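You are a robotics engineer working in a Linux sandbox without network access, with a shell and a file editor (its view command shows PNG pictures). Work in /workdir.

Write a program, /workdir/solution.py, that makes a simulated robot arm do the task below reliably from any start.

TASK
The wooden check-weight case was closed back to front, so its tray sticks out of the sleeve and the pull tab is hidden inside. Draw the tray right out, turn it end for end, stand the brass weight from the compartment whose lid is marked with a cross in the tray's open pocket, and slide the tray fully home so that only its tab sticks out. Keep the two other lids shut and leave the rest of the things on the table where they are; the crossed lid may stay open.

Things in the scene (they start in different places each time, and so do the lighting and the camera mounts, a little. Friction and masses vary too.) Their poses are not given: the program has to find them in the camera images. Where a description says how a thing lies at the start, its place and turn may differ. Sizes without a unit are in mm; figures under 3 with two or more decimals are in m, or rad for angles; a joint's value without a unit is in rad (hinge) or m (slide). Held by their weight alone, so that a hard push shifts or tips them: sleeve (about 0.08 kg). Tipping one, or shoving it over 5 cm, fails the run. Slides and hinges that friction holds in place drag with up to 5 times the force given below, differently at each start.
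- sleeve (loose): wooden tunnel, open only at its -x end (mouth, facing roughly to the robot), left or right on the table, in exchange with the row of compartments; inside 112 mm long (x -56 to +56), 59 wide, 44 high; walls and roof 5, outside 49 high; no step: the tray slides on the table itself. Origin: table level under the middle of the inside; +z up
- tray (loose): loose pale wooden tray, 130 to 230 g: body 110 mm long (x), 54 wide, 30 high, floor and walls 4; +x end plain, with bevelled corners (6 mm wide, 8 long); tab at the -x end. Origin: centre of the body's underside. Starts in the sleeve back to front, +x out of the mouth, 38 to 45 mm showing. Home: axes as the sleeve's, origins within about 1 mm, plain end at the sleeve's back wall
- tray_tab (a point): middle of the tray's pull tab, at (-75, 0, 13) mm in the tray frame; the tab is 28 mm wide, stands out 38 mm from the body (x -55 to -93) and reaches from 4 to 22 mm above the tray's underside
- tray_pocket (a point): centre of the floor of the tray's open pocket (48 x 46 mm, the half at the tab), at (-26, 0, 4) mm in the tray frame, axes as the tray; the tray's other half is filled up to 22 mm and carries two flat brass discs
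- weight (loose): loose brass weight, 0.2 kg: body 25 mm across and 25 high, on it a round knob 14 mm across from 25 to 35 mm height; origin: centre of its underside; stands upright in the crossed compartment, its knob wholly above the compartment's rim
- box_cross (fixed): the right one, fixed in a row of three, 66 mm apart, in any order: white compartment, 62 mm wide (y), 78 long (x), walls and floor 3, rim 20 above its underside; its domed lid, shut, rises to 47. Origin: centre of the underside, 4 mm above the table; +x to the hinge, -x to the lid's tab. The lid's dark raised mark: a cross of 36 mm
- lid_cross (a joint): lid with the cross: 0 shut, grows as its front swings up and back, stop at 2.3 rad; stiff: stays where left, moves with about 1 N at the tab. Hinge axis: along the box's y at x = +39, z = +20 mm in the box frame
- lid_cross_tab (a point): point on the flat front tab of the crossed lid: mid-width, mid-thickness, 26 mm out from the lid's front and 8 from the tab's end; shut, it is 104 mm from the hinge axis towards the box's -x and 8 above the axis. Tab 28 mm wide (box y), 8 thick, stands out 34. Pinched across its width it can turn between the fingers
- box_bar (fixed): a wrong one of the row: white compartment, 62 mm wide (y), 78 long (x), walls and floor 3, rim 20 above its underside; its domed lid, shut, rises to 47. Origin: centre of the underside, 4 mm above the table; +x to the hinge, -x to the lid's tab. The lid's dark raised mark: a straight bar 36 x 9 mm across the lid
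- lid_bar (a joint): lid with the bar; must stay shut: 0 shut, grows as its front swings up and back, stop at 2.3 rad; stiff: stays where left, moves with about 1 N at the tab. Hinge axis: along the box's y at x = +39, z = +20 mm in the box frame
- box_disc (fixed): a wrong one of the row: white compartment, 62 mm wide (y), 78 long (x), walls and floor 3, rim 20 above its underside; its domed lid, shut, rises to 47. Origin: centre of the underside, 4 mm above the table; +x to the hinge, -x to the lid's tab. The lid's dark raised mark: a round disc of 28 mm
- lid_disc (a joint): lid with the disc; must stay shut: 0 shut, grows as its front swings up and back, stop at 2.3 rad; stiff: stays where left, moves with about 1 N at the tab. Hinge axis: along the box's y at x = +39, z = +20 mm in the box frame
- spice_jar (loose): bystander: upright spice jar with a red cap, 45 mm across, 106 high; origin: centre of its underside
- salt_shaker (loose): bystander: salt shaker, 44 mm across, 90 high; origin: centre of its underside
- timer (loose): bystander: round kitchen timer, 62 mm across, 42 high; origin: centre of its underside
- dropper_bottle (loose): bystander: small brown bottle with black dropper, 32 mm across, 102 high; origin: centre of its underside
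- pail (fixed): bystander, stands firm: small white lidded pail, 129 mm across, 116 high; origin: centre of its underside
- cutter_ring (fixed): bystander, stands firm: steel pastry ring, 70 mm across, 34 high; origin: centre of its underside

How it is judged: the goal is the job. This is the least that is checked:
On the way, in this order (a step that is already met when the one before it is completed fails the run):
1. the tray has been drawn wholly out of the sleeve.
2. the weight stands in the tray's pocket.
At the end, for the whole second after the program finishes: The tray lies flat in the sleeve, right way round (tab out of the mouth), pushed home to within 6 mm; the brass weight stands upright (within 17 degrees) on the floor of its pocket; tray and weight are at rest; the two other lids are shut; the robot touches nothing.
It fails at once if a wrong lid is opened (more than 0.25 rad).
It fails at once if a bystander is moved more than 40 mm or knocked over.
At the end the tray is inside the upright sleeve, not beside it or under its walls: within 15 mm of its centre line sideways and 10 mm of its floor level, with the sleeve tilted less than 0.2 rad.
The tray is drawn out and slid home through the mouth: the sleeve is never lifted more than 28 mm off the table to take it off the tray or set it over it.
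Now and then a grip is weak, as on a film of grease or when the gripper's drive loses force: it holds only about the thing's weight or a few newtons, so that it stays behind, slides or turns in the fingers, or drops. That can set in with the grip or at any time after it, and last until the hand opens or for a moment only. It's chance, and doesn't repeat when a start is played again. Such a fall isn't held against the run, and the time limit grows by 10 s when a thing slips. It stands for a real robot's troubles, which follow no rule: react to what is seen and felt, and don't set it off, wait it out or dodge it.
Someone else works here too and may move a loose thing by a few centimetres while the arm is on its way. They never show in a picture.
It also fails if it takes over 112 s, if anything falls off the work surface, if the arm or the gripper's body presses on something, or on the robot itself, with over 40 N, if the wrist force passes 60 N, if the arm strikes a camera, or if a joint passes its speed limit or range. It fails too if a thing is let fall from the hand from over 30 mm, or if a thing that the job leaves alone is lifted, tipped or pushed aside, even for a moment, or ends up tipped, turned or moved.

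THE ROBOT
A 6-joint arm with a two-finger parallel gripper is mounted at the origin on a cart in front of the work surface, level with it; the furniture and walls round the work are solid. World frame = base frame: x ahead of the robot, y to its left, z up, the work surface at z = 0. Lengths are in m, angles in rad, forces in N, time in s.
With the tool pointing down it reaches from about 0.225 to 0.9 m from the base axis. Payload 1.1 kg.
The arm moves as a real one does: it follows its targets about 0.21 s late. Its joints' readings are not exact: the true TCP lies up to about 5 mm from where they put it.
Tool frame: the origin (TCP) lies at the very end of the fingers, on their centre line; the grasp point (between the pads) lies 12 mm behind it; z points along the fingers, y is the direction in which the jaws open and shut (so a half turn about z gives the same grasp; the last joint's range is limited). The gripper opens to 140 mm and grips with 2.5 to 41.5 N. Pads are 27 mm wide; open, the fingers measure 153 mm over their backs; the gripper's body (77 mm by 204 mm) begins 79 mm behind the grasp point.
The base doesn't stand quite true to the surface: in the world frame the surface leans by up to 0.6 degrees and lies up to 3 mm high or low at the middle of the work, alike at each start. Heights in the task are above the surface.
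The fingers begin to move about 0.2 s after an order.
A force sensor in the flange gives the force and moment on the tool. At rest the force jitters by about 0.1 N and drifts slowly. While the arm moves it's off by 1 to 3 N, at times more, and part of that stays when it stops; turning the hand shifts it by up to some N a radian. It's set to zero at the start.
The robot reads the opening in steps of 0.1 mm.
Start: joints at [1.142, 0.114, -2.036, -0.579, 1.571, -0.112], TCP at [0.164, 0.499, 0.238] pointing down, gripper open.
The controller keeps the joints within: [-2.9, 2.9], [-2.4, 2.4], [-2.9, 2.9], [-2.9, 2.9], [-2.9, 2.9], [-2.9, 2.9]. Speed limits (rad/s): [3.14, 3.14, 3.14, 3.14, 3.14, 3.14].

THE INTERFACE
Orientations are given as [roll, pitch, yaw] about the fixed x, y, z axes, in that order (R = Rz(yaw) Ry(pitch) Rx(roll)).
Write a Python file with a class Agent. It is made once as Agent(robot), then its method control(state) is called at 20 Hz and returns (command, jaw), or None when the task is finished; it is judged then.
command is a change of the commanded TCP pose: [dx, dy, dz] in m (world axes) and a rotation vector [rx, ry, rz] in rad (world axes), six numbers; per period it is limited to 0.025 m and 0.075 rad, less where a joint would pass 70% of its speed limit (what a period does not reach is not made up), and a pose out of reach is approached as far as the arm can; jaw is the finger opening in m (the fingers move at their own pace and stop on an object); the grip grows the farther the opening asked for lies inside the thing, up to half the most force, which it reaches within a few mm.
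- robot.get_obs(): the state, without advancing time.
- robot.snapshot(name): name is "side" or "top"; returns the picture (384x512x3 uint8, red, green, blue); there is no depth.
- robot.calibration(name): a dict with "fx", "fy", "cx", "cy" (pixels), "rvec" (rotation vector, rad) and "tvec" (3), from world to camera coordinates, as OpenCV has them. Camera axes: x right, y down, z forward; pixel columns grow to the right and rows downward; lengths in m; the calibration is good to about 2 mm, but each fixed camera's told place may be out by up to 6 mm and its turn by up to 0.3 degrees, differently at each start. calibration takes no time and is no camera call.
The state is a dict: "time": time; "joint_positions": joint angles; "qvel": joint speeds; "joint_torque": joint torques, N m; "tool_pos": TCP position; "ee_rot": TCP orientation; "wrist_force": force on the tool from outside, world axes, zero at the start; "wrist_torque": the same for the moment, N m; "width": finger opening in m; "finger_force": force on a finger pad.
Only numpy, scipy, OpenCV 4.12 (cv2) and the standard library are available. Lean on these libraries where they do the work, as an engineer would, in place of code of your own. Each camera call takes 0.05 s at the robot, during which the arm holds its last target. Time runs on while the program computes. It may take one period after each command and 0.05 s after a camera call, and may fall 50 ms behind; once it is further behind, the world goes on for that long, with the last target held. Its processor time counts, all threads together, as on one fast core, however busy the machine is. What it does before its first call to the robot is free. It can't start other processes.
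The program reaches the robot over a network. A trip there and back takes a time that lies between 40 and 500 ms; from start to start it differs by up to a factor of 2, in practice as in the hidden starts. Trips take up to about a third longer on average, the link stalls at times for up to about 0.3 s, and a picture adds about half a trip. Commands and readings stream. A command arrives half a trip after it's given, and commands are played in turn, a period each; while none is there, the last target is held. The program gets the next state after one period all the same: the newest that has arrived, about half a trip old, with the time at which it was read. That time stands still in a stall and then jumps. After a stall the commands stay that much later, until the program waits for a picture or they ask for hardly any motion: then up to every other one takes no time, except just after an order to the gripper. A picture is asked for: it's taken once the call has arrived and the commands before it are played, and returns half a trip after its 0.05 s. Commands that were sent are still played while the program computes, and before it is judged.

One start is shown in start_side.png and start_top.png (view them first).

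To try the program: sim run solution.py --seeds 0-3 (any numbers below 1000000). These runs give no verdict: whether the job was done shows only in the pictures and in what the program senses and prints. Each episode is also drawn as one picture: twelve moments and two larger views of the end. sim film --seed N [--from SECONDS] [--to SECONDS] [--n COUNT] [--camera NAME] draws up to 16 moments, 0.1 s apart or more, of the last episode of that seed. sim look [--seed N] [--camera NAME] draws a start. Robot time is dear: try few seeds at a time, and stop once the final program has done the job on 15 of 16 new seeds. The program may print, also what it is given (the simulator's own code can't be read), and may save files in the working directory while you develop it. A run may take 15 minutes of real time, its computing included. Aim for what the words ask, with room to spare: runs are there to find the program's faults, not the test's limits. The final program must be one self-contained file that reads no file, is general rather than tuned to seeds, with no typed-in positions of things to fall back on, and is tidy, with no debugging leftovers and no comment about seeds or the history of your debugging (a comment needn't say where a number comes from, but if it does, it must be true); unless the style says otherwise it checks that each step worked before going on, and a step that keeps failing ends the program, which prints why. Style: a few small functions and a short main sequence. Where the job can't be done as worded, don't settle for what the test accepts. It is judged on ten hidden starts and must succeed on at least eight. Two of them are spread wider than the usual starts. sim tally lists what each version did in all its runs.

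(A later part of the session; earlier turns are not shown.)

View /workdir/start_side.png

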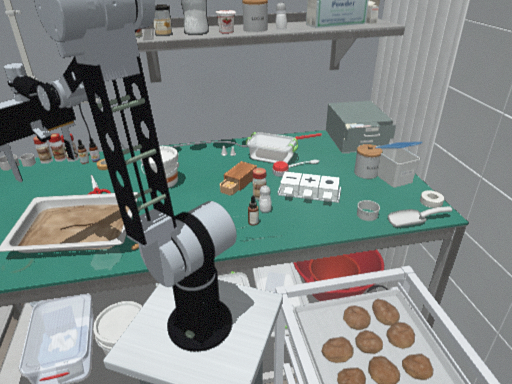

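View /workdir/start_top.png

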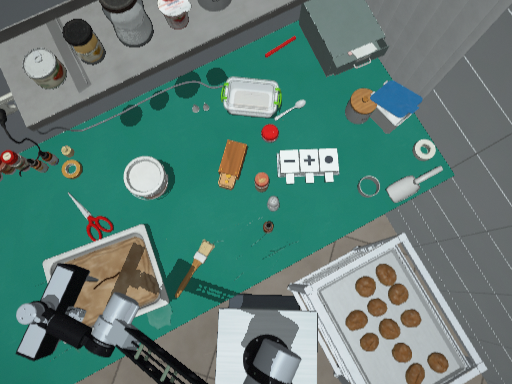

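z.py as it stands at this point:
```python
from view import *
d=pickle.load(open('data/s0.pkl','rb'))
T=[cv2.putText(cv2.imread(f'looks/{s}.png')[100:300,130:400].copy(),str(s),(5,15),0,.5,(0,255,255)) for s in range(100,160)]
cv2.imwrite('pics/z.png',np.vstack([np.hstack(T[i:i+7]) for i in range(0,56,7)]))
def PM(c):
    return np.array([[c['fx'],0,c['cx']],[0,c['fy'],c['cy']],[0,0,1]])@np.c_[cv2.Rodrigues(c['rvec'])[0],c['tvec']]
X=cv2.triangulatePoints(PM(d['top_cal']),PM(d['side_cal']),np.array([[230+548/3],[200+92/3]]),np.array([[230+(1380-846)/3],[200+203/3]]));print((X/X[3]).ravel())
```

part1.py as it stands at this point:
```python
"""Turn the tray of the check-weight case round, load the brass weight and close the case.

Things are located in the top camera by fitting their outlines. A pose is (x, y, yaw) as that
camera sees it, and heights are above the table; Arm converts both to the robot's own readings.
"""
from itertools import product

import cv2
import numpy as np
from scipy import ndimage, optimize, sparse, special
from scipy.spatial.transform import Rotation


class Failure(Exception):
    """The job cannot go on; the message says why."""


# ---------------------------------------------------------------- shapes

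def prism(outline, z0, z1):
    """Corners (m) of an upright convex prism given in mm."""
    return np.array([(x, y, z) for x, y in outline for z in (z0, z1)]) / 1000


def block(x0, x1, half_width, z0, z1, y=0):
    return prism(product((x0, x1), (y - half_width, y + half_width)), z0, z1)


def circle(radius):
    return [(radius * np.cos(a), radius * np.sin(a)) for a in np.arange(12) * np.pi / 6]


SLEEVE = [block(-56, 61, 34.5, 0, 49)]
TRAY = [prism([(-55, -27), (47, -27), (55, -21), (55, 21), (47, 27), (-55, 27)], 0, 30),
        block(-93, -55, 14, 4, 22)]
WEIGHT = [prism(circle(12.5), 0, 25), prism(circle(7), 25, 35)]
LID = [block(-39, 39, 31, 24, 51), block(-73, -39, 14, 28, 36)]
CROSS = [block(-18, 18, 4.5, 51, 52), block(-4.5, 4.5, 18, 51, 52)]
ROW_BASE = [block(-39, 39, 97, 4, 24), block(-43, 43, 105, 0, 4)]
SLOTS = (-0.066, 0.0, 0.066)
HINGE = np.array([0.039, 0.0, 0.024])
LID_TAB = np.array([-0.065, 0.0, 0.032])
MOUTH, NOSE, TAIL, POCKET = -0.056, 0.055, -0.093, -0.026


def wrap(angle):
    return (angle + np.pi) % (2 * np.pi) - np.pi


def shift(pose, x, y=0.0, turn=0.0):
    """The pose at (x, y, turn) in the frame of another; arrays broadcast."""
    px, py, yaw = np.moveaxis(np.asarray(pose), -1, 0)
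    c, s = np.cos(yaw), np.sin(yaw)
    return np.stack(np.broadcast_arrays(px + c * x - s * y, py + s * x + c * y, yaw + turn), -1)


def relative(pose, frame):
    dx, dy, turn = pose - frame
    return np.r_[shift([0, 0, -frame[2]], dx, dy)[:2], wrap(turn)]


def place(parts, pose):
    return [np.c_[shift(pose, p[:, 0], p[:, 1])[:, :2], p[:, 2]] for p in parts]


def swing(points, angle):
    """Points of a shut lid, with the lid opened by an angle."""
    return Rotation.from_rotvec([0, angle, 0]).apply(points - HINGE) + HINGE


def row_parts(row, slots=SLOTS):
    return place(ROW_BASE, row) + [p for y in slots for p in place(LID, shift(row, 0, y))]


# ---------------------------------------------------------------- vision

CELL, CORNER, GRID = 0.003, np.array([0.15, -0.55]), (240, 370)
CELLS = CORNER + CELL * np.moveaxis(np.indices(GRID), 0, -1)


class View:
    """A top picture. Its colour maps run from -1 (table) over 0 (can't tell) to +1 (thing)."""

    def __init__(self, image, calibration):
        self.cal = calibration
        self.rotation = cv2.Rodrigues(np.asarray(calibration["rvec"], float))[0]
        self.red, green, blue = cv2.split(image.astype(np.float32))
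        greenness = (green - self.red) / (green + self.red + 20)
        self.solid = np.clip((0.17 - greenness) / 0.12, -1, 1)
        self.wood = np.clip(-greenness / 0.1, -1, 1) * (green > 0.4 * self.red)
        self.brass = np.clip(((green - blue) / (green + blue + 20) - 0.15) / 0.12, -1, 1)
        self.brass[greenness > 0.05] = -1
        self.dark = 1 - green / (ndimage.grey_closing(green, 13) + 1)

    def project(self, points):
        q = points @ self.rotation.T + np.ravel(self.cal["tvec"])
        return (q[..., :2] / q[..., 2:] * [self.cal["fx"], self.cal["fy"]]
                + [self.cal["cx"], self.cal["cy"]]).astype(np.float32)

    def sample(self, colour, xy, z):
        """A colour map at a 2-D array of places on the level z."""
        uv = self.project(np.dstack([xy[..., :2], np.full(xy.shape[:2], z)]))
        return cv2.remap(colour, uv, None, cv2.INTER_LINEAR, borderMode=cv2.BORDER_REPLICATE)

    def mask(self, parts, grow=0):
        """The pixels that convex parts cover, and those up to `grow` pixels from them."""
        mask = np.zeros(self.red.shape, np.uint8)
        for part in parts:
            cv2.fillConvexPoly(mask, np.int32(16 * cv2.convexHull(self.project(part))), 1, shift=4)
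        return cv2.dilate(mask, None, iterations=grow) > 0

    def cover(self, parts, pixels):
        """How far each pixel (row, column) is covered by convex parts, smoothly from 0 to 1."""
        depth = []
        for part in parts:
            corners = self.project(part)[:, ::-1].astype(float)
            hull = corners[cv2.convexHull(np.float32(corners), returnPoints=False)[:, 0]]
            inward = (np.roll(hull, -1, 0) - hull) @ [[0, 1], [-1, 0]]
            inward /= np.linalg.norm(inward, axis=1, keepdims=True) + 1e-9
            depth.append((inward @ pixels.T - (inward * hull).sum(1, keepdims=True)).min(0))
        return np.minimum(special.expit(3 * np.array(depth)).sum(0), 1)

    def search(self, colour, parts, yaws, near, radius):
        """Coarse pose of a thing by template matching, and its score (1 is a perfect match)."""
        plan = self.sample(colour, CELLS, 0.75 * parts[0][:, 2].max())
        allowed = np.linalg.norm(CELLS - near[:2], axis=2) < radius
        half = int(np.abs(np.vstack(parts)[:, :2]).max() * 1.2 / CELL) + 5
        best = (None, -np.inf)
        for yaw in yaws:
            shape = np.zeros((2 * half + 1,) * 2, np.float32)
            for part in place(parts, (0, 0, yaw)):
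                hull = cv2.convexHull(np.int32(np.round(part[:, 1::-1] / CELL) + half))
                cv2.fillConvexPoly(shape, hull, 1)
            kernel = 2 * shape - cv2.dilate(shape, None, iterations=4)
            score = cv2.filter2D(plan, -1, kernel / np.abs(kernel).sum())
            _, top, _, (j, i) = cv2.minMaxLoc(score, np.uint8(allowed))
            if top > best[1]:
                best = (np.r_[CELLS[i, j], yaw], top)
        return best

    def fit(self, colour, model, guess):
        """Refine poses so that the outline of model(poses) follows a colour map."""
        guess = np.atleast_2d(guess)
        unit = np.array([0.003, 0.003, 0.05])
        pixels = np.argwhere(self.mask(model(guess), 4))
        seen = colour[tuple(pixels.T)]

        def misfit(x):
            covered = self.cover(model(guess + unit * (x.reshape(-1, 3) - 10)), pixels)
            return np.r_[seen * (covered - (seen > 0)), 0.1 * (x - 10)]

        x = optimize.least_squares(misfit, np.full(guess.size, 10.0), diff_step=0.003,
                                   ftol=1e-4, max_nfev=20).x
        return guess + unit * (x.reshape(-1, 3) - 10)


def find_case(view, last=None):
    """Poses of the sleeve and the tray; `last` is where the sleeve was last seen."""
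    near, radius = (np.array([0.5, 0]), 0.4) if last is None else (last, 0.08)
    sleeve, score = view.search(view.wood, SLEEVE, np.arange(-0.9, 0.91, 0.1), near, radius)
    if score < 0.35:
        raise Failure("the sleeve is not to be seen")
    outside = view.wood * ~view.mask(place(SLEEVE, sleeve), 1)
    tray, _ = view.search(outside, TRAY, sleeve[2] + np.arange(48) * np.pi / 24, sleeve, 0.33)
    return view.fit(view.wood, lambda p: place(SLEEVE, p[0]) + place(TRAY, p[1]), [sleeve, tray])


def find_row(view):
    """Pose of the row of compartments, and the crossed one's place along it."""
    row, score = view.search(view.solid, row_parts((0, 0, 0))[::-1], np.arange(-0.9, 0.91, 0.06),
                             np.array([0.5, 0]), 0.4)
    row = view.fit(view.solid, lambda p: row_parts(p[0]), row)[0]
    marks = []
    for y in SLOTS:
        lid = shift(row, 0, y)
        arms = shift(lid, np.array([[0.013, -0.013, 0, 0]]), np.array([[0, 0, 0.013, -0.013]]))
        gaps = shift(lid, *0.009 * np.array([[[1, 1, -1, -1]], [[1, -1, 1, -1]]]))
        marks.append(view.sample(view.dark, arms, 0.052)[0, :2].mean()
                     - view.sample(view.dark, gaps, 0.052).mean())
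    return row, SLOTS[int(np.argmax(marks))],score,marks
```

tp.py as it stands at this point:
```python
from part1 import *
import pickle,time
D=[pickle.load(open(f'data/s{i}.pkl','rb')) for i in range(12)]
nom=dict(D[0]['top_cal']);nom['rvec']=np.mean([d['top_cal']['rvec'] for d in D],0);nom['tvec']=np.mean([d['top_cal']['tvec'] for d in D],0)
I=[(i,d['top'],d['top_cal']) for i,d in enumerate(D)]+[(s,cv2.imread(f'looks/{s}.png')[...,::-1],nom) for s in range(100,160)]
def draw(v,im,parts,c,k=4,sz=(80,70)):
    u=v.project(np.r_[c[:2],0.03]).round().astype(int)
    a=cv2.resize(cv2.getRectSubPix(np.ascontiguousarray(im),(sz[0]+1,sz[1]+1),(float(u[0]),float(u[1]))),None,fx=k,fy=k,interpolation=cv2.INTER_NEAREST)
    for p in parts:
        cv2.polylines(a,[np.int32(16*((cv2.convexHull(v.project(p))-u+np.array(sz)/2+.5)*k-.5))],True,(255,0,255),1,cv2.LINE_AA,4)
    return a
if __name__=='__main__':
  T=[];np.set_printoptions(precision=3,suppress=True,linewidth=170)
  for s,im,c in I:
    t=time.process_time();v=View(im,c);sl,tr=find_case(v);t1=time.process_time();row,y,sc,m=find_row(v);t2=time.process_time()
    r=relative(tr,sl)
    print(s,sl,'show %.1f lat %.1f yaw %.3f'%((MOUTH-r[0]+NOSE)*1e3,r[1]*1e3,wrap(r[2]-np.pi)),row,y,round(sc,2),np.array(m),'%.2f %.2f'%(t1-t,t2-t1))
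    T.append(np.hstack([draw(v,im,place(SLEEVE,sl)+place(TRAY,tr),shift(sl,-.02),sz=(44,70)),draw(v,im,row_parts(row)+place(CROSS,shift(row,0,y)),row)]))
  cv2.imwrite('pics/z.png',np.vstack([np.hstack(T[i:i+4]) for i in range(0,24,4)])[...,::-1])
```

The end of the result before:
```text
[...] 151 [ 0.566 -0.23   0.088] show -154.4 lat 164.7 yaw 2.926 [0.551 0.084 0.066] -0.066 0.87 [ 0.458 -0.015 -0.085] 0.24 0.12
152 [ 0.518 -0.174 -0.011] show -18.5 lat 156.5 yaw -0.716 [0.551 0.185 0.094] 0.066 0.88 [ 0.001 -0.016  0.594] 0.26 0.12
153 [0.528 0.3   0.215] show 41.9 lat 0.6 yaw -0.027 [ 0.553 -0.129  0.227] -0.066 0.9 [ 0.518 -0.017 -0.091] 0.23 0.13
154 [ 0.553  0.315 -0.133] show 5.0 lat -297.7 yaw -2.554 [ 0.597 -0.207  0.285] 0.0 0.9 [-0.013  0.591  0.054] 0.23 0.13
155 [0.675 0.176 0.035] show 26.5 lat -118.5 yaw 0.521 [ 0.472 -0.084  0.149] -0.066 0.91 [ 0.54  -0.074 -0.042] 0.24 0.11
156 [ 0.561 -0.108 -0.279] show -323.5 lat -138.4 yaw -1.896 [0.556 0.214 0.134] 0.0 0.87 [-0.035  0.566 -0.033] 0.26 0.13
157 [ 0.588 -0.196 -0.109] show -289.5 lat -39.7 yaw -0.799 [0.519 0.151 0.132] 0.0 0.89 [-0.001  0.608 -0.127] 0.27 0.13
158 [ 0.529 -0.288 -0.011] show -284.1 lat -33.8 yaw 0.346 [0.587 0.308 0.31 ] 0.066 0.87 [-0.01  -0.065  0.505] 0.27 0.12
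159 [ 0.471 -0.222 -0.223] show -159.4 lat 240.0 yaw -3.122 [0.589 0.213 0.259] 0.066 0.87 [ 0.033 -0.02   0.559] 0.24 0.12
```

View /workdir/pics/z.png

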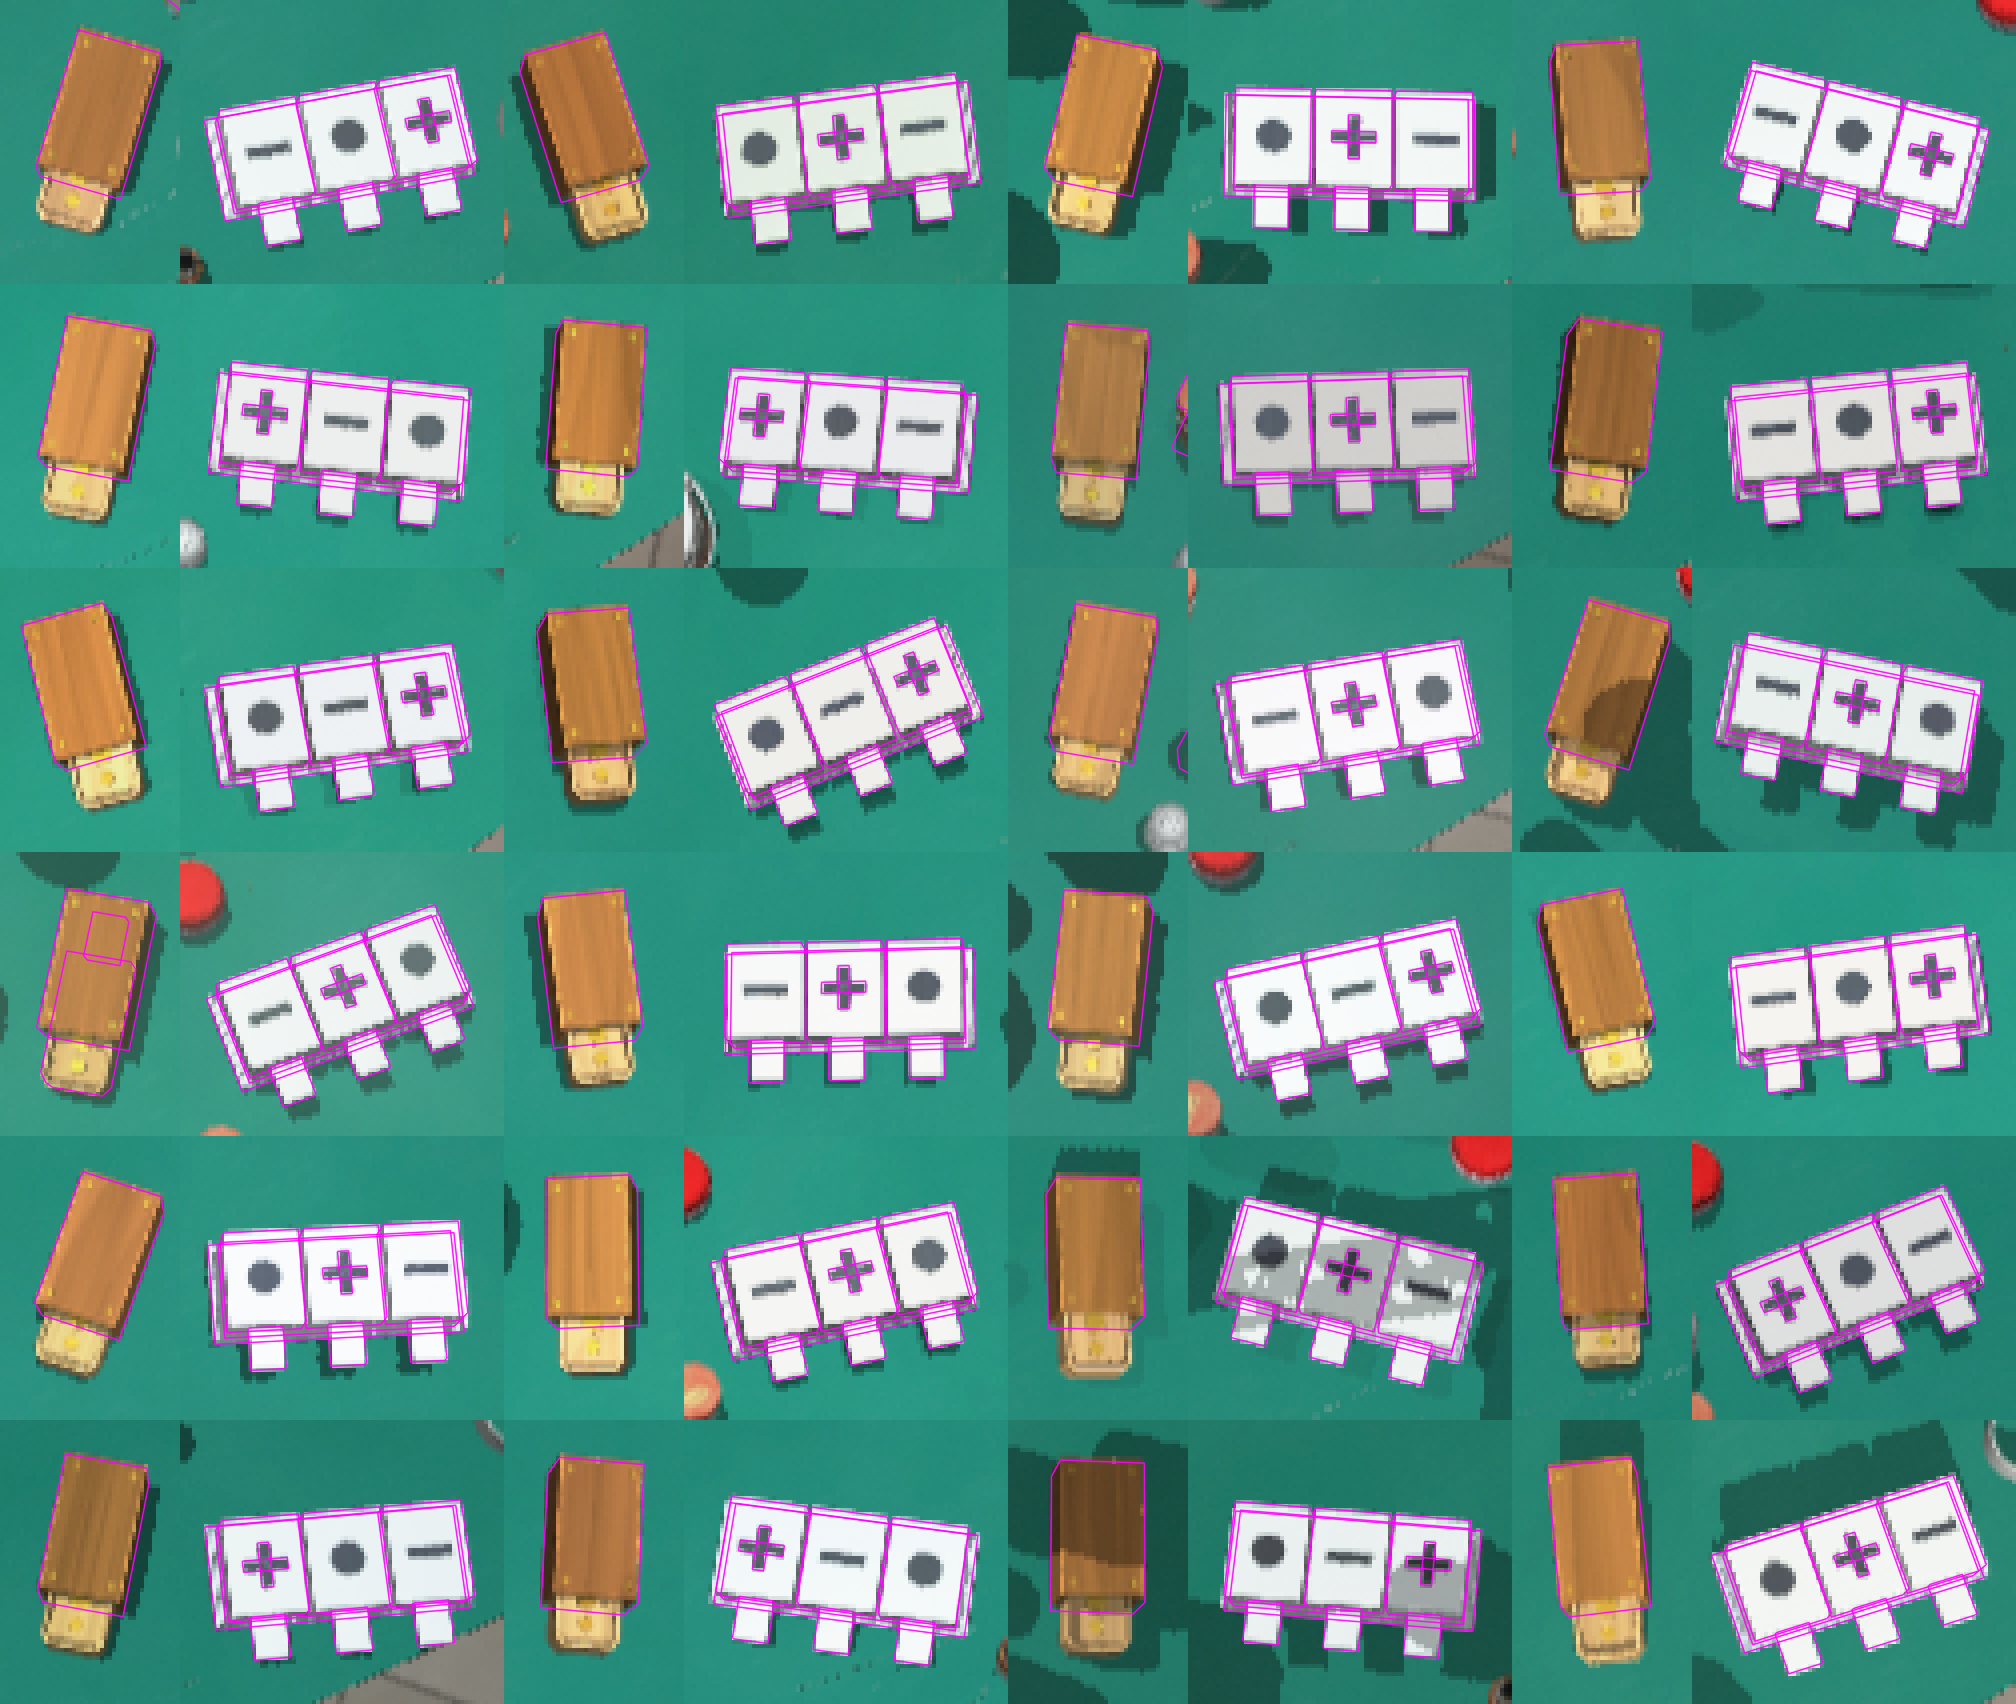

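```bash
cd /workdir; python3 - <<'E'
s=open('part1.py').read()
s=s.replace('''            kernel = 2 * shape - cv2.dilate(shape, None, iterations=4)
            score = cv2.filter2D(plan, -1, kernel / np.abs(kernel).sum())
''','''            border = cv2.dilate(shape, None, iterations=4) - shape
            score = (cv2.filter2D(plan, -1, shape)
                     - cv2.filter2D(np.maximum(plan, 0), -1, 1.5 * border)) / shape.sum()
''')
open('part1.py','w').write(s)
E
OMP_NUM_THREADS=1 python3 tp.py | cut -c1-130
```

```text
0 [ 0.512  0.096 -0.293] show 36.6 lat 0.7 yaw 0.010 [ 0.535 -0.169  0.18 ] -0.066 0.9 [ 0.565 -0.072 -0.   ] 0.40 0.19
1 [ 0.61  -0.128  0.263] show -187.0 lat -236.2 yaw -0.186 [0.53  0.208 0.118] 0.0 0.89 [-0.009  0.565 -0.007] 0.42 0.20
2 [ 0.613  0.204 -0.239] show 38.8 lat 0.0 yaw -0.022 [ 0.492 -0.077 -0.053] 0.0 0.88 [-0.018  0.578 -0.073] 0.39 0.20
3 [ 0.606 -0.154  0.038] show -250.3 lat -182.6 yaw -2.372 [ 0.572  0.108 -0.266] -0.066 0.88 [ 0.605 -0.044 -0.012] 0.43 0.20
4 [ 0.532  0.158 -0.254] show 37.8 lat 0.9 yaw 0.002 [ 0.591 -0.16  -0.193] 0.066 0.85 [-0.123 -0.017  0.517] 0.39 0.19
5 [ 0.478 -0.163 -0.139] show 194.2 lat -255.3 yaw -2.483 [ 0.589  0.266 -0.113] 0.066 0.89 [-0.017 -0.063  0.577] 0.41 0.20
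6 [ 0.641  0.105 -0.071] show 40.1 lat 0.9 yaw 0.029 [ 0.5   -0.146  0.054] 0.0 0.89 [-0.022  0.527 -0.065] 0.39 0.19
7 [ 0.568 -0.25  -0.172] show 281.6 lat -188.5 yaw -2.451 [0.663 0.112 0.098] -0.066 0.85 [ 0.585  0.007 -0.039] 0.41 0.19
8 [0.507 0.254 0.181] show 144.2 lat 241.9 yaw 1.553 [ 0.541 -0.195  0.044] -0.066 0.89 [ 0.591 -0.006 -0.039] 0.42 0.19
9 [ 0.631 -0.229  0.147] show -222.1 lat -126.1 yaw -2.498 [0.527 0.246 0.468] -0.066 0.9 [ 0.582 -0.024 -0.087] 0.43 0.19
10 [ 0.644  0.098 -0.205] show 35.3 lat 1.2 yaw -0.001 [ 0.481 -0.143  0.136] 0.0 0.89 [ 0.     0.505 -0.001] 0.40 0.20
11 [ 0.565  0.106 -0.274] show 38.1 lat -0.2 yaw -0.011 [ 0.623 -0.204 -0.2  ] 0.0 0.85 [-0.073  0.609 -0.025] 0.41 0.20
100 [ 0.519  0.251 -0.182] show 277.2 lat 158.8 yaw 1.871 [ 0.626 -0.057  0.342] 0.0 0.86 [ 0.004  0.466 -0.007] 0.43 0.19
101 [ 0.641 -0.135  0.079] show -198.1 lat -170.0 yaw 0.009 [0.566 0.189 0.007] 0.0 0.86 [-0.101  0.598 -0.017] 0.43 0.19
102 [ 0.559  0.208 -0.099] show 262.2 lat 203.7 yaw 1.759 [ 0.589 -0.139  0.204] -0.066 0.9 [ 0.52  -0.018 -0.044] 0.42 0.20
103 [ 0.633 -0.116  0.188] show -147.0 lat -227.3 yaw 0.042 [0.559 0.205 0.124] -0.066 0.88 [ 0.547 -0.036 -0.007] 0.42 0.20
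104 [ 0.593  0.145 -0.339] show 38.6 lat -1.1 yaw 0.005 [ 0.608 -0.205  0.034] 0.0 0.88 [-0.001  0.572 -0.034] 0.40 0.19
105 [0.529 0.244 0.021] show 201.4 lat 200.2 yaw 1.601 [ 0.6   -0.161  0.193] 0.0 0.88 [-0.055  0.519 -0.039] 0.44 0.21
106 [ 0.586 -0.266 -0.04 ] show -245.3 lat -26.6 yaw 0.208 [ 0.524  0.065 -0.265] 0.0 0.88 [-0.02   0.64  -0.069] 0.43 0.19
107 [0.53  0.095 0.061] show 304.9 lat -112.4 yaw 1.936 [ 0.597 -0.152  0.367] 0.066 0.89 [-0.001 -0.055  0.587] 0.42 0.19
108 [ 0.604  0.107 -0.198] show 38.4 lat -0.0 yaw -0.013 [ 0.451 -0.215  0.069] 0.066 0.86 [-0.012 -0.07   0.591] 0.39 0.19
109 [ 0.573 -0.293 -0.111] show -253.8 lat -9.8 yaw 0.315 [ 0.482  0.119 -0.152] 0.066 0.9 [-0.117 -0.003  0.595] 0.42 0.19
110 [ 0.563 -0.217 -0.057] show -254.5 lat -101.0 yaw 0.387 [ 0.56   0.163 -0.102] -0.066 0.89 [ 0.631 -0.006 -0.133] 0.42 0.19
111 [0.56  0.203 0.1  ] show 44.6 lat -2.4 yaw -0.063 [ 0.509 -0.18   0.287] 0.0 0.91 [-0.014  0.624  0.056] 0.39 0.19
112 [ 0.5    0.114 -0.354] show 38.0 lat -0.7 yaw 0.024 [ 0.531 -0.16  -0.002] 0.066 0.89 [-0.    -0.133  0.599] 0.40 0.21
113 [0.559 0.159 0.031] show 34.9 lat 0.3 yaw -0.021 [ 0.498 -0.197 -0.143] -0.066 0.85 [ 0.497 -0.017 -0.041] 0.41 0.19
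114 [ 0.582 -0.265  0.088] show -260.5 lat -93.0 yaw 0.144 [0.643 0.186 0.101] 0.0 0.87 [-0.021  0.452 -0.081] 0.43 0.21
115 [ 0.553 -0.13   0.122] show 201.4 lat -189.0 yaw 1.816 [ 0.539  0.126 -0.203] 0.0 0.88 [-0.042  0.552 -0.019] 0.42 0.21
116 [0.481 0.339 0.277] show 130.7 lat 193.1 yaw 1.390 [ 0.51  -0.152  0.048] 0.0 0.9 [-0.008  0.424 -0.011] 0.44 0.20
117 [ 0.582  0.082 -0.118] show 37.1 lat 1.6 yaw -0.013 [ 0.519 -0.262 -0.245] 0.066 0.86 [-0.013 -0.116  0.583] 0.42 0.20
118 [ 0.567 -0.233 -0.197] show -271.6 lat -27.2 yaw 0.416 [0.592 0.199 0.092] 0.066 0.85 [-0.003 -0.032  0.566] 0.45 0.21
119 [ 0.613  0.124 -0.156] show 34.4 lat -0.5 yaw -0.012 [ 0.64  -0.152 -0.022] 0.0 0.86 [ 0.     0.583 -0.034] 0.43 0.21
120 [0.563 0.203 0.097] show 218.8 lat 270.9 yaw -2.851 [ 0.582 -0.093  0.149] 0.066 0.87 [-0.005 -0.008  0.544] 0.45 0.21
121 [0.484 0.144 0.168] show 39.2 lat 0.9 yaw 0.018 [ 0.561 -0.103  0.199] -0.066 0.84 [ 0.564  0.001 -0.019] 0.44 0.22
122 [ 0.621  0.293 -0.082] show 36.5 lat -0.7 yaw -0.008 [ 0.663 -0.082  0.109] -0.066 0.86 [ 0.552 -0.019 -0.005] 0.45 0.21
123 [ 0.552 -0.303 -0.23 ] show 286.8 lat -149.6 yaw 0.740 [ 0.59   0.043 -0.24 ] 0.0 0.89 [-0.037  0.579 -0.02 ] 0.45 0.21
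124 [ 0.475 -0.282  0.029] show 331.2 lat 4.1 yaw 2.972 [ 0.598  0.155 -0.137] 0.066 0.87 [-0.09  -0.025  0.545] 0.48 0.22
125 [ 0.669  0.203 -0.214] show 40.5 lat 1.8 yaw 0.012 [ 0.572 -0.112  0.413] -0.066 0.92 [ 0.527 -0.003 -0.081] 0.43 0.21
126 [0.654 0.223 0.289] show 43.5 lat 0.1 yaw -0.032 [ 0.634 -0.155  0.211] 0.066 0.91 [-0.014  0.037  0.56 ] 0.42 0.21
127 [0.492 0.059 0.231] show 42.6 lat 0.9 yaw 0.019 [ 0.605 -0.17   0.16 ] 0.0 0.9 [-0.035  0.557 -0.01 ] 0.43 0.21
128 [ 0.57  -0.16  -0.051] show -319.4 lat -124.0 yaw -1.395 [0.547 0.145 0.157] 0.0 0.89 [-0.024  0.574 -0.075] 0.47 0.21
129 [ 0.536 -0.268  0.268] show 324.4 lat -55.4 yaw 0.309 [ 0.531  0.059 -0.13 ] 0.0 0.9 [-0.106  0.586 -0.035] 0.44 0.21
130 [ 0.589 -0.249 -0.063] show 309.0 lat -140.4 yaw -2.529 [0.535 0.194 0.044] 0.0 0.89 [-0.013  0.502 -0.094] 0.45 0.20
131 [ 0.54   0.176 -0.255] show 248.0 lat 227.1 yaw 1.850 [ 0.577 -0.156  0.045] 0.066 0.85 [-0.072 -0.046  0.563] 0.46 0.21
132 [ 0.619 -0.257  0.168] show -215.7 lat -98.6 yaw 0.010 [0.581 0.191 0.079] -0.066 0.89 [ 0.554 -0.025 -0.124] 0.46 0.20
133 [0.518 0.291 0.092] show 211.7 lat 177.3 yaw 1.509 [ 0.585 -0.146  0.196] -0.066 0.88 [ 0.543 -0.012 -0.067] 0.46 0.21
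134 [ 0.57  -0.227  0.042] show -220.3 lat -158.7 yaw -2.495 [ 0.641  0.061 -0.248] -0.066 0.88 [ 0.473 -0.04  -0.005] 0.44 0.20
135 [0.64  0.164 0.256] show 36.9 lat 0.6 yaw -0.001 [ 0.611 -0.234 -0.064] 0.066 0.85 [-0.032 -0.018  0.522] 0.43 0.21
136 [ 0.576  0.272 -0.108] show 249.5 lat 176.3 yaw 1.748 [ 0.506 -0.141 -0.18 ] 0.066 0.86 [-0.016 -0.014  0.5  ] 0.45 0.21
137 [0.639 0.197 0.086] show 39.8 lat -0.9 yaw -0.040 [ 0.635 -0.132  0.136] -0.066 0.87 [ 0.613 -0.114 -0.001] 0.44 0.21
138 [0.588 0.244 0.3  ] show 36.4 lat 1.4 yaw 0.025 [ 0.488 -0.151  0.044] -0.066 0.89 [ 0.532 -0.007 -0.072] 0.43 0.21
139 [ 0.513  0.159 -0.357] show 37.7 lat -0.1 yaw 0.008 [ 0.508 -0.186 -0.043] 0.0 0.87 [-0.034  0.589 -0.065] 0.42 0.20
140 [ 0.535  0.318 -0.185] show 318.9 lat 56.4 yaw 0.385 [ 0.618 -0.076  0.041] 0.0 0.87 [-0.06   0.609 -0.03 ] 0.44 0.20
141 [ 0.51  -0.249 -0.145] show 247.3 lat -185.9 yaw 0.742 [0.532 0.264 0.083] 0.0 0.89 [-0.055  0.652 -0.09 ] 0.41 0.20
142 [ 0.608 -0.282  0.278] show -215.8 lat -76.9 yaw -0.064 [ 0.547  0.193 -0.078] -0.066 0.89 [ 0.496 -0.015 -0.033] 0.44 0.20
143 [0.584 0.307 0.104] show 233.4 lat 179.3 yaw 1.704 [ 0.591 -0.207 -0.349] 0.0 0.85 [-0.088  0.581 -0.023] 0.45 0.20
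144 [ 0.589 -0.242 -0.259] show -269.7 lat 3.2 yaw 0.437 [0.577 0.185 0.263] 0.066 0.87 [-0.031 -0.012  0.439] 0.46 0.20
145 [ 0.632  0.299 -0.21 ] show 307.5 lat 126.5 yaw 1.913 [ 0.542 -0.106  0.176] 0.0 0.87 [-0.133  0.596 -0.029] 0.46 0.20
146 [ 0.568  0.291 -0.081] show 266.9 lat 149.5 yaw 1.772 [ 0.617 -0.109  0.253] -0.066 0.86 [ 0.48  -0.007 -0.032] 0.45 0.21
147 [ 0.531 -0.18   0.15 ] show 270.8 lat -186.7 yaw -2.634 [0.56  0.277 0.43 ] 0.066 0.88 [-0.021 -0.041  0.607] 0.44 0.20
148 [ 0.483 -0.193 -0.049] show 273.8 lat -183.8 yaw -2.695 [ 0.631  0.079 -0.518] 0.0 0.88 [-0.006  0.546 -0.126] 0.44 0.21
149 [0.631 0.135 0.104] show 39.4 lat 2.2 yaw 0.052 [ 0.458 -0.147  0.098] -0.066 0.9 [ 0.579 -0.013 -0.022] 0.43 0.21
150 [ 0.501  0.2   -0.178] show 199.8 lat 240.8 yaw 1.871 [ 0.454 -0.181 -0.203] 0.0 0.84 [0.001 0.554 0.02 ] 0.45 0.20
151 [ 0.566 -0.23   0.088] show 311.3 lat -102.2 yaw 2.018 [0.551 0.084 0.066] -0.066 0.89 [ 0.458 -0.015 -0.085] 0.43 0.21
152 [ 0.518 -0.174 -0.011] show 272.7 lat -169.2 yaw 2.104 [0.551 0.185 0.094] 0.066 0.88 [-0.001 -0.016  0.594] 0.43 0.20
153 [0.526 0.3   0.215] show 171.1 lat 218.6 yaw 1.475 [ 0.553 -0.129  0.227] -0.066 0.9 [ 0.518 -0.017 -0.091] 0.44 0.21
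154 [ 0.553  0.315 -0.133] show 274.0 lat 112.4 yaw 1.903 [ 0.597 -0.207  0.285] 0.0 0.9 [-0.013  0.591  0.054] 0.45 0.21
155 [0.675 0.176 0.035] show 27.1 lat -118.9 yaw 0.496 [ 0.472 -0.084  0.149] -0.066 0.91 [ 0.54  -0.074 -0.042] 0.44 0.21
156 [ 0.561 -0.108 -0.279] show -322.0 lat -135.3 yaw 0.548 [0.556 0.214 0.134] 0.0 0.87 [-0.035  0.566 -0.033] 0.46 0.21
157 [ 0.588 -0.196 -0.109] show -297.5 lat -54.2 yaw -2.065 [0.519 0.151 0.132] 0.0 0.88 [-0.001  0.608 -0.127] 0.45 0.21
158 [ 0.529 -0.288 -0.011] show 322.4 lat -85.4 yaw 0.501 [0.587 0.308 0.31 ] 0.066 0.86 [-0.01  -0.065  0.505] 0.43 0.21
159 [ 0.471 -0.222 -0.223] show 226.8 lat -208.2 yaw -2.486 [0.589 0.213 0.259] 0.066 0.85 [ 0.032 -0.02   0.56 ] 0.42 0.20
```

```bash
cd /workdir; python3 - <<'E'
s=open('part1.py').read()
s=s.replace('''        self.wood = np.clip(-greenness / 0.1, -1, 1) * (green > 0.4 * self.red)
''','''        warm = ((self.red - blue) / (self.red + blue + 20) > 0.18) & (green > 0.4 * self.red)
        self.wood = np.where(cv2.dilate(np.uint8(warm), None), np.clip(1 - greenness / 0.1, -1, 1),
                             np.minimum(self.solid, 0))
''')
s=s.replace('''        plan = self.sample(colour, CELLS, 0.75 * parts[0][:, 2].max())
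        allowed = np.linalg.norm(CELLS - near[:2], axis=2) < radius
        half = int(np.abs(np.vstack(parts)[:, :2]).max() * 1.2 / CELL) + 5
''','''        half = int(np.linalg.norm(np.vstack(parts)[:, :2], axis=1).max() / CELL) + 5
        reach = half + int(radius / CELL)
        offsets = CELL * (np.moveaxis(np.indices((2 * reach + 1,) * 2), 0, -1) - reach)
        plan = self.sample(colour, near[:2] + offsets, 0.75 * parts[0][:, 2].max())
        allowed = np.linalg.norm(offsets, axis=2) < radius
''').replace("np.r_[CELLS[i, j], yaw]","np.r_[near[:2] + offsets[i, j], yaw]")
s=s.replace('''    tray, _ = view.search(outside, TRAY, sleeve[2] + np.arange(48) * np.pi / 24, sleeve, 0.33)
''','''    tray, score = view.search(outside, TRAY, sleeve[2] + np.array([0, np.pi]),
                              shift(sleeve, -0.06), 0.075)
    if last is not None:
        loose, match = view.search(outside, TRAY, np.arange(48) * np.pi / 24, shift(sleeve, -0.15), 0.2)
        if match > max(score, 0.45):
            tray, score = loose, match
    if score < 0.05:
        raise Failure("the tray is not to be seen")
''')
open('part1.py','w').write(s)
E
sed -i 's/sl,tr=find_case(v);/sl,tr=find_case(v);sl,tr=find_case(v,sl);/' tp.py
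OMP_NUM_THREADS=1 python3 tp.py | cut -c1-130
```

```text
0 [ 0.513  0.096 -0.294] show 38.5 lat -0.5 yaw -0.019 [ 0.535 -0.169  0.18 ] -0.066 0.9 [ 0.565 -0.072 -0.   ] 0.48 0.25
1 [ 0.612 -0.127  0.265] show 44.5 lat 0.8 yaw 0.005 [0.53  0.208 0.118] 0.0 0.89 [-0.009  0.566 -0.003] 0.47 0.25
2 [ 0.613  0.204 -0.239] show 41.0 lat -0.8 yaw -0.048 [ 0.492 -0.077 -0.053] 0.0 0.89 [-0.018  0.579 -0.073] 0.47 0.25
3 [ 0.609 -0.154  0.041] show 43.6 lat 0.0 yaw 0.014 [ 0.572  0.108 -0.266] -0.066 0.89 [ 0.605 -0.046 -0.013] 0.47 0.24
4 [ 0.533  0.158 -0.253] show 39.9 lat 0.4 yaw -0.016 [ 0.591 -0.16  -0.193] 0.066 0.85 [-0.123 -0.017  0.517] 0.46 0.24
5 [ 0.477 -0.162 -0.135] show 206.4 lat -197.7 yaw -0.834 [ 0.589  0.266 -0.113] 0.066 0.89 [-0.017 -0.063  0.576] 0.50 0.24
6 [ 0.642  0.105 -0.071] show 43.9 lat 0.3 yaw 0.014 [ 0.5   -0.146  0.054] 0.0 0.9 [-0.022  0.527 -0.063] 0.47 0.25
7 [ 0.569 -0.251 -0.172] show 296.8 lat -131.6 yaw -0.796 [0.663 0.112 0.098] -0.066 0.85 [ 0.585  0.007 -0.037] 0.50 0.25
8 [0.509 0.254 0.172] show 41.1 lat -1.2 yaw -0.033 [ 0.541 -0.195  0.044] -0.066 0.88 [ 0.591 -0.006 -0.039] 0.47 0.25
9 [ 0.635 -0.229  0.157] show 41.9 lat -1.7 yaw -0.058 [0.527 0.246 0.468] -0.066 0.9 [ 0.582 -0.022 -0.087] 0.48 0.25
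10 [ 0.646  0.097 -0.208] show 38.3 lat -0.3 yaw -0.039 [ 0.481 -0.143  0.136] 0.0 0.89 [ 0.     0.505 -0.001] 0.47 0.24
11 [ 0.566  0.105 -0.278] show 41.3 lat -0.2 yaw -0.003 [ 0.623 -0.204 -0.2  ] 0.0 0.84 [-0.071  0.609 -0.026] 0.47 0.25
100 [ 0.521  0.25  -0.187] show 43.3 lat 0.4 yaw -0.022 [ 0.626 -0.057  0.342] 0.0 0.87 [ 0.004  0.466 -0.007] 0.47 0.24
101 [ 0.644 -0.135  0.084] show 39.5 lat 0.4 yaw 0.021 [0.566 0.189 0.007] 0.0 0.87 [-0.101  0.598 -0.017] 0.48 0.26
102 [ 0.561  0.207 -0.105] show 44.5 lat -2.3 yaw -0.031 [ 0.589 -0.139  0.204] -0.066 0.9 [ 0.52  -0.019 -0.042] 0.47 0.24
103 [ 0.634 -0.116  0.189] show 39.6 lat -1.4 yaw -0.015 [0.559 0.205 0.124] -0.066 0.87 [ 0.546 -0.029 -0.007] 0.47 0.24
104 [ 0.594  0.145 -0.342] show 41.8 lat -2.9 yaw -0.043 [ 0.608 -0.205  0.034] 0.0 0.88 [-0.001  0.572 -0.034] 0.46 0.24
105 [0.531 0.245 0.017] show 42.6 lat -0.4 yaw -0.021 [ 0.6   -0.161  0.193] 0.0 0.89 [-0.055  0.52  -0.039] 0.47 0.26
106 [ 0.589 -0.266 -0.038] show 45.7 lat -0.7 yaw 0.016 [ 0.524  0.065 -0.266] 0.0 0.88 [-0.02   0.64  -0.068] 0.48 0.24
107 [0.532 0.095 0.062] show 38.3 lat -0.0 yaw -0.022 [ 0.597 -0.152  0.367] 0.066 0.89 [-0.001 -0.055  0.587] 0.47 0.26
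108 [ 0.604  0.107 -0.199] show 40.6 lat -0.0 yaw -0.018 [ 0.451 -0.215  0.069] 0.066 0.86 [-0.012 -0.07   0.591] 0.48 0.25
109 [ 0.576 -0.294 -0.112] show 38.4 lat 1.8 yaw 0.018 [ 0.482  0.119 -0.152] 0.066 0.91 [-0.117 -0.003  0.595] 0.48 0.24
110 [ 0.567 -0.218 -0.057] show 40.5 lat 0.4 yaw 0.028 [ 0.56   0.163 -0.102] -0.066 0.89 [ 0.631 -0.006 -0.13 ] 0.47 0.24
111 [0.56  0.203 0.098] show 46.6 lat -2.8 yaw -0.083 [ 0.509 -0.18   0.287] 0.0 0.92 [-0.014  0.624  0.056] 0.47 0.24
112 [ 0.501  0.113 -0.354] show 39.5 lat -1.6 yaw -0.000 [ 0.531 -0.16  -0.002] 0.066 0.89 [-0.    -0.133  0.6  ] 0.47 0.25
113 [0.56  0.159 0.024] show 36.9 lat -0.8 yaw -0.045 [ 0.498 -0.197 -0.143] -0.066 0.85 [ 0.499 -0.017 -0.041] 0.47 0.25
114 [ 0.583 -0.265  0.092] show 43.7 lat -1.2 yaw -0.012 [0.643 0.186 0.101] 0.0 0.87 [-0.021  0.452 -0.082] 0.46 0.23
115 [ 0.555 -0.13   0.123] show 41.1 lat -0.4 yaw 0.013 [ 0.539  0.126 -0.203] 0.0 0.89 [-0.038  0.552 -0.019] 0.47 0.26
116 [0.483 0.339 0.272] show 42.6 lat -0.8 yaw 0.004 [ 0.51  -0.152  0.048] 0.0 0.9 [-0.008  0.425 -0.011] 0.49 0.24
117 [ 0.582  0.082 -0.116] show 39.3 lat 1.2 yaw -0.025 [ 0.519 -0.262 -0.245] 0.066 0.87 [-0.013 -0.113  0.583] 0.46 0.24
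118 [ 0.57  -0.234 -0.191] show 36.2 lat -0.7 yaw 0.022 [0.592 0.199 0.092] 0.066 0.85 [-0.003 -0.031  0.565] 0.46 0.25
119 [ 0.614  0.124 -0.154] show 36.9 lat -0.8 yaw -0.024 [ 0.64  -0.152 -0.021] 0.0 0.86 [ 0.     0.585 -0.032] 0.47 0.25
120 [0.564 0.204 0.091] show 39.6 lat 0.2 yaw 0.003 [ 0.582 -0.093  0.149] 0.066 0.87 [-0.007 -0.008  0.543] 0.48 0.25
121 [0.485 0.144 0.165] show 42.3 lat 0.1 yaw -0.010 [ 0.561 -0.103  0.199] -0.066 0.84 [ 0.564  0.001 -0.023] 0.49 0.26
122 [ 0.622  0.293 -0.087] show 39.5 lat -1.9 yaw -0.030 [ 0.663 -0.082  0.109] -0.066 0.86 [ 0.55  -0.019 -0.005] 0.49 0.25
123 [ 0.553 -0.303 -0.226] show 274.9 lat -137.2 yaw -2.404 [ 0.59   0.043 -0.24 ] 0.0 0.89 [-0.037  0.579 -0.02 ] 0.49 0.24
124 [ 0.475 -0.282  0.03 ] show 312.2 lat -88.1 yaw 0.382 [ 0.598  0.155 -0.137] 0.066 0.87 [-0.091 -0.025  0.545] 0.47 0.23
125 [ 0.67   0.203 -0.217] show 43.2 lat -0.3 yaw -0.037 [ 0.572 -0.112  0.413] -0.066 0.92 [ 0.527 -0.003 -0.082] 0.45 0.23
126 [0.655 0.223 0.286] show 46.2 lat -1.7 yaw -0.079 [ 0.634 -0.155  0.211] 0.066 0.9 [-0.014  0.036  0.56 ] 0.46 0.23
127 [0.493 0.059 0.229] show 45.2 lat 1.1 yaw 0.028 [ 0.605 -0.17   0.16 ] 0.0 0.91 [-0.035  0.557 -0.01 ] 0.44 0.23
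128 [ 0.573 -0.161 -0.043] show 42.5 lat 2.9 yaw 0.027 [0.547 0.145 0.157] 0.0 0.88 [-0.024  0.575 -0.075] 0.46 0.23
129 [ 0.536 -0.268  0.267] show 327.3 lat -56.0 yaw 0.284 [ 0.531  0.059 -0.13 ] 0.0 0.89 [-0.106  0.586 -0.035] 0.47 0.24
130 [ 0.59  -0.249 -0.054] show 308.3 lat -135.8 yaw -2.554 [0.535 0.194 0.044] 0.0 0.87 [-0.013  0.501 -0.095] 0.49 0.24
131 [ 0.543  0.175 -0.258] show 37.8 lat 0.4 yaw -0.003 [ 0.577 -0.156  0.045] 0.066 0.86 [-0.069 -0.044  0.562] 0.46 0.24
132 [ 0.621 -0.257  0.176] show 41.7 lat 2.1 yaw 0.011 [0.581 0.191 0.079] -0.066 0.88 [ 0.553 -0.025 -0.124] 0.47 0.24
133 [0.521 0.292 0.088] show 39.5 lat 1.4 yaw -0.003 [ 0.585 -0.146  0.196] -0.066 0.88 [ 0.543 -0.012 -0.069] 0.47 0.24
134 [ 0.572 -0.227  0.047] show 43.9 lat 2.5 yaw 0.043 [ 0.641  0.061 -0.248] -0.066 0.87 [ 0.473 -0.04  -0.005] 0.48 0.24
135 [0.64  0.164 0.258] show 39.5 lat -0.5 yaw -0.043 [ 0.611 -0.234 -0.064] 0.066 0.85 [-0.035 -0.018  0.522] 0.48 0.26
136 [ 0.578  0.272 -0.113] show 37.1 lat -0.2 yaw -0.037 [ 0.506 -0.141 -0.18 ] 0.066 0.87 [-0.014 -0.014  0.501] 0.49 0.25
137 [0.64  0.197 0.081] show 41.9 lat -1.9 yaw -0.066 [ 0.635 -0.132  0.136] -0.066 0.87 [ 0.613 -0.114 -0.001] 0.47 0.24
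138 [0.588 0.244 0.296] show 39.6 lat 0.4 yaw -0.001 [ 0.488 -0.151  0.044] -0.066 0.9 [ 0.532 -0.007 -0.074] 0.48 0.25
139 [ 0.514  0.158 -0.353] show 40.0 lat -0.7 yaw -0.023 [ 0.508 -0.186 -0.043] 0.0 0.87 [-0.034  0.589 -0.066] 0.49 0.26
140 [ 0.538  0.317 -0.187] show 40.3 lat -1.4 yaw -0.038 [ 0.618 -0.076  0.041] 0.0 0.87 [-0.06   0.609 -0.03 ] 0.49 0.25
141 [ 0.511 -0.249 -0.141] show 234.4 lat -171.9 yaw -2.407 [0.532 0.264 0.083] 0.0 0.88 [-0.055  0.652 -0.09 ] 0.53 0.26
142 [ 0.61  -0.281  0.287] show 41.0 lat -0.1 yaw -0.021 [ 0.547  0.193 -0.079] -0.066 0.89 [ 0.495 -0.014 -0.033] 0.50 0.26
143 [0.588 0.308 0.099] show 41.8 lat 0.8 yaw 0.009 [ 0.591 -0.207 -0.349] 0.0 0.85 [-0.081  0.581 -0.023] 0.51 0.26
144 [ 0.592 -0.243 -0.252] show 42.9 lat -1.1 yaw -0.029 [0.577 0.185 0.263] 0.066 0.88 [-0.031 -0.012  0.438] 0.51 0.28
145 [ 0.634  0.299 -0.211] show 38.0 lat -0.3 yaw -0.016 [ 0.542 -0.106  0.177] 0.0 0.87 [-0.135  0.598 -0.029] 0.52 0.28
146 [ 0.57   0.291 -0.087] show 43.4 lat 0.0 yaw -0.035 [ 0.617 -0.109  0.253] -0.066 0.86 [ 0.48  -0.007 -0.032] 0.53 0.27
147 [ 0.532 -0.18   0.151] show 267.2 lat -184.0 yaw -2.648 [0.56  0.277 0.43 ] 0.066 0.89 [-0.021 -0.041  0.607] 0.55 0.26
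148 [ 0.485 -0.193 -0.053] show 271.6 lat -183.4 yaw -2.718 [ 0.631  0.079 -0.518] 0.0 0.87 [-0.007  0.547 -0.13 ] 0.53 0.27
149 [0.632 0.135 0.099] show 41.6 lat 0.7 yaw 0.019 [ 0.458 -0.147  0.098] -0.066 0.89 [ 0.579 -0.013 -0.022] 0.52 0.28
150 [ 0.503  0.199 -0.183] show 41.8 lat 0.0 yaw 0.013 [ 0.454 -0.181 -0.203] 0.0 0.85 [0.001 0.554 0.012] 0.52 0.28
151 [ 0.566 -0.23   0.089] show 319.2 lat -84.3 yaw -1.099 [0.551 0.084 0.066] -0.066 0.88 [ 0.458 -0.015 -0.085] 0.56 0.27
152 [ 0.517 -0.174 -0.009] show 281.6 lat -151.3 yaw -1.012 [0.551 0.185 0.094] 0.066 0.89 [ 0.001 -0.016  0.594] 0.56 0.28
153 [0.529 0.3   0.215] show 44.7 lat 0.2 yaw -0.048 [ 0.553 -0.129  0.227] -0.066 0.89 [ 0.517 -0.017 -0.091] 0.52 0.29
154 [ 0.555  0.315 -0.14 ] show 44.3 lat -0.5 yaw -0.013 [ 0.597 -0.207  0.285] 0.0 0.89 [-0.013  0.591  0.054] 0.54 0.28
155 [0.676 0.176 0.034] show 43.7 lat -2.6 yaw -0.077 [ 0.472 -0.084  0.149] -0.066 0.89 [ 0.54  -0.072 -0.042] 0.54 0.27
156 [ 0.564 -0.109 -0.277] show 43.1 lat -0.0 yaw -0.039 [0.556 0.214 0.134] 0.0 0.87 [-0.04   0.566 -0.033] 0.52 0.27
157 [ 0.591 -0.197 -0.107] show 38.8 lat -2.0 yaw -0.034 [0.519 0.151 0.132] 0.0 0.88 [-0.001  0.608 -0.129] 0.53 0.27
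158 [ 0.528 -0.288 -0.004] show 324.5 lat -84.3 yaw 0.474 [0.587 0.308 0.31 ] 0.066 0.85 [-0.01  -0.065  0.505] 0.53 0.27
159 [ 0.471 -0.222 -0.226] show 223.5 lat -205.3 yaw -2.530 [0.589 0.213 0.259] 0.066 0.86 [ 0.032 -0.02   0.559] 0.55 0.28
```

```bash
cd /workdir; cat > z.py <<'E'
from part1 import *
import pickle
log,pics=pickle.load(open('data/ex1.pkl','rb'))
np.set_printoptions(precision=1,suppress=True,linewidth=170)
T=[]
for H in (0.17,0.19,0.21):
  print(H);row=[]
  for st,p in [pics[i] for i in (0,1,2,3,5)]:
    v=View(*p['top']);pose=np.r_[st['tool_pos'][:2],st['ee_rot'][2]];z=st['tool_pos'][2]+H
    xs=np.arange(-50,50,.25);ys=np.arange(-125,125,.25)
    a=v.sample(v.red,shift(pose,xs[:,None]/1e3,ys[None]/1e3),z)
    py=ndimage.gaussian_filter1d(a[160:240].mean(0),6,order=1)
    px=ndimage.gaussian_filter1d(a[:,(abs(ys)>55)&(abs(ys)<80)].mean(1),6,order=1)
    y0,y1=ys[py[:250].argmax()],ys[750+py[750:].argmin()];x0,x1=xs[px.argmax()],xs[px.argmin()]
    print(st['tool_pos']*1e3,'len',y1-y0,'cy',(y0+y1)/2,'wid',x1-x0,'cx',(x0+x1)/2,'near',x0)
    row.append(a[::2,::2])
  T.append(np.vstack(row))
cv2.imwrite('pics/z.png',np.hstack(T))
E
python3 z.py
```

```text
0.17
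[359.   82.  180.7] len 197.25 cy 2.375 wid 42.0 cx 8.0 near -13.0
[360.5  80.6  29.1] len 196.75 cy 3.375 wid 43.25 cx 6.875 near -14.75
[458.6 110.2  79.7] len 197.25 cy 6.375 wid 42.0 cx 9.5 near -11.5
[ 550.2 -297.3  161.1] len 235.25 cy 2.875 wid 7.75 cx 17.875 near 14.0
[ 331.1 -201.3  160.8] len 197.5 cy -4.0 wid -5.5 cx -17.5 near -14.75
0.19
[359.   82.  180.7] len 193.25 cy 1.625 wid 41.25 cx 5.875 near -14.75
[360.5  80.6  29.1] len 193.0 cy 2.75 wid 42.5 cx 5.0 near -16.25
[458.6 110.2  79.7] len 193.75 cy 4.375 wid 41.25 cx 5.875 near -14.75
[ 550.2 -297.3  161.1] len 193.5 cy -6.75 wid 7.0 cx 19.5 near 16.0
[ 331.1 -201.3  160.8] len 193.5 cy 1.0 wid -5.5 cx -18.5 near -15.75
0.21
[359.   82.  180.7] len 189.25 cy 0.875 wid 40.5 cx 3.75 near -16.5
[360.5  80.6  29.1] len 189.75 cy 2.125 wid 41.5 cx 3.25 near -17.5
[458.6 110.2  79.7] len 189.75 cy 2.375 wid 40.25 cx 2.375 near -17.75
[ 550.2 -297.3  161.1] len 189.5 cy 2.25 wid 6.5 cx 21.0 near 17.75
[ 331.1 -201.3  160.8] len 189.75 cy 5.875 wid -5.25 cx -19.625 near -17.0
[ WARN:0@0.657] global loadsave.cpp:1063 imwrite_ Unsupported depth image for selected encoder is fallbacked to CV_8U.
```

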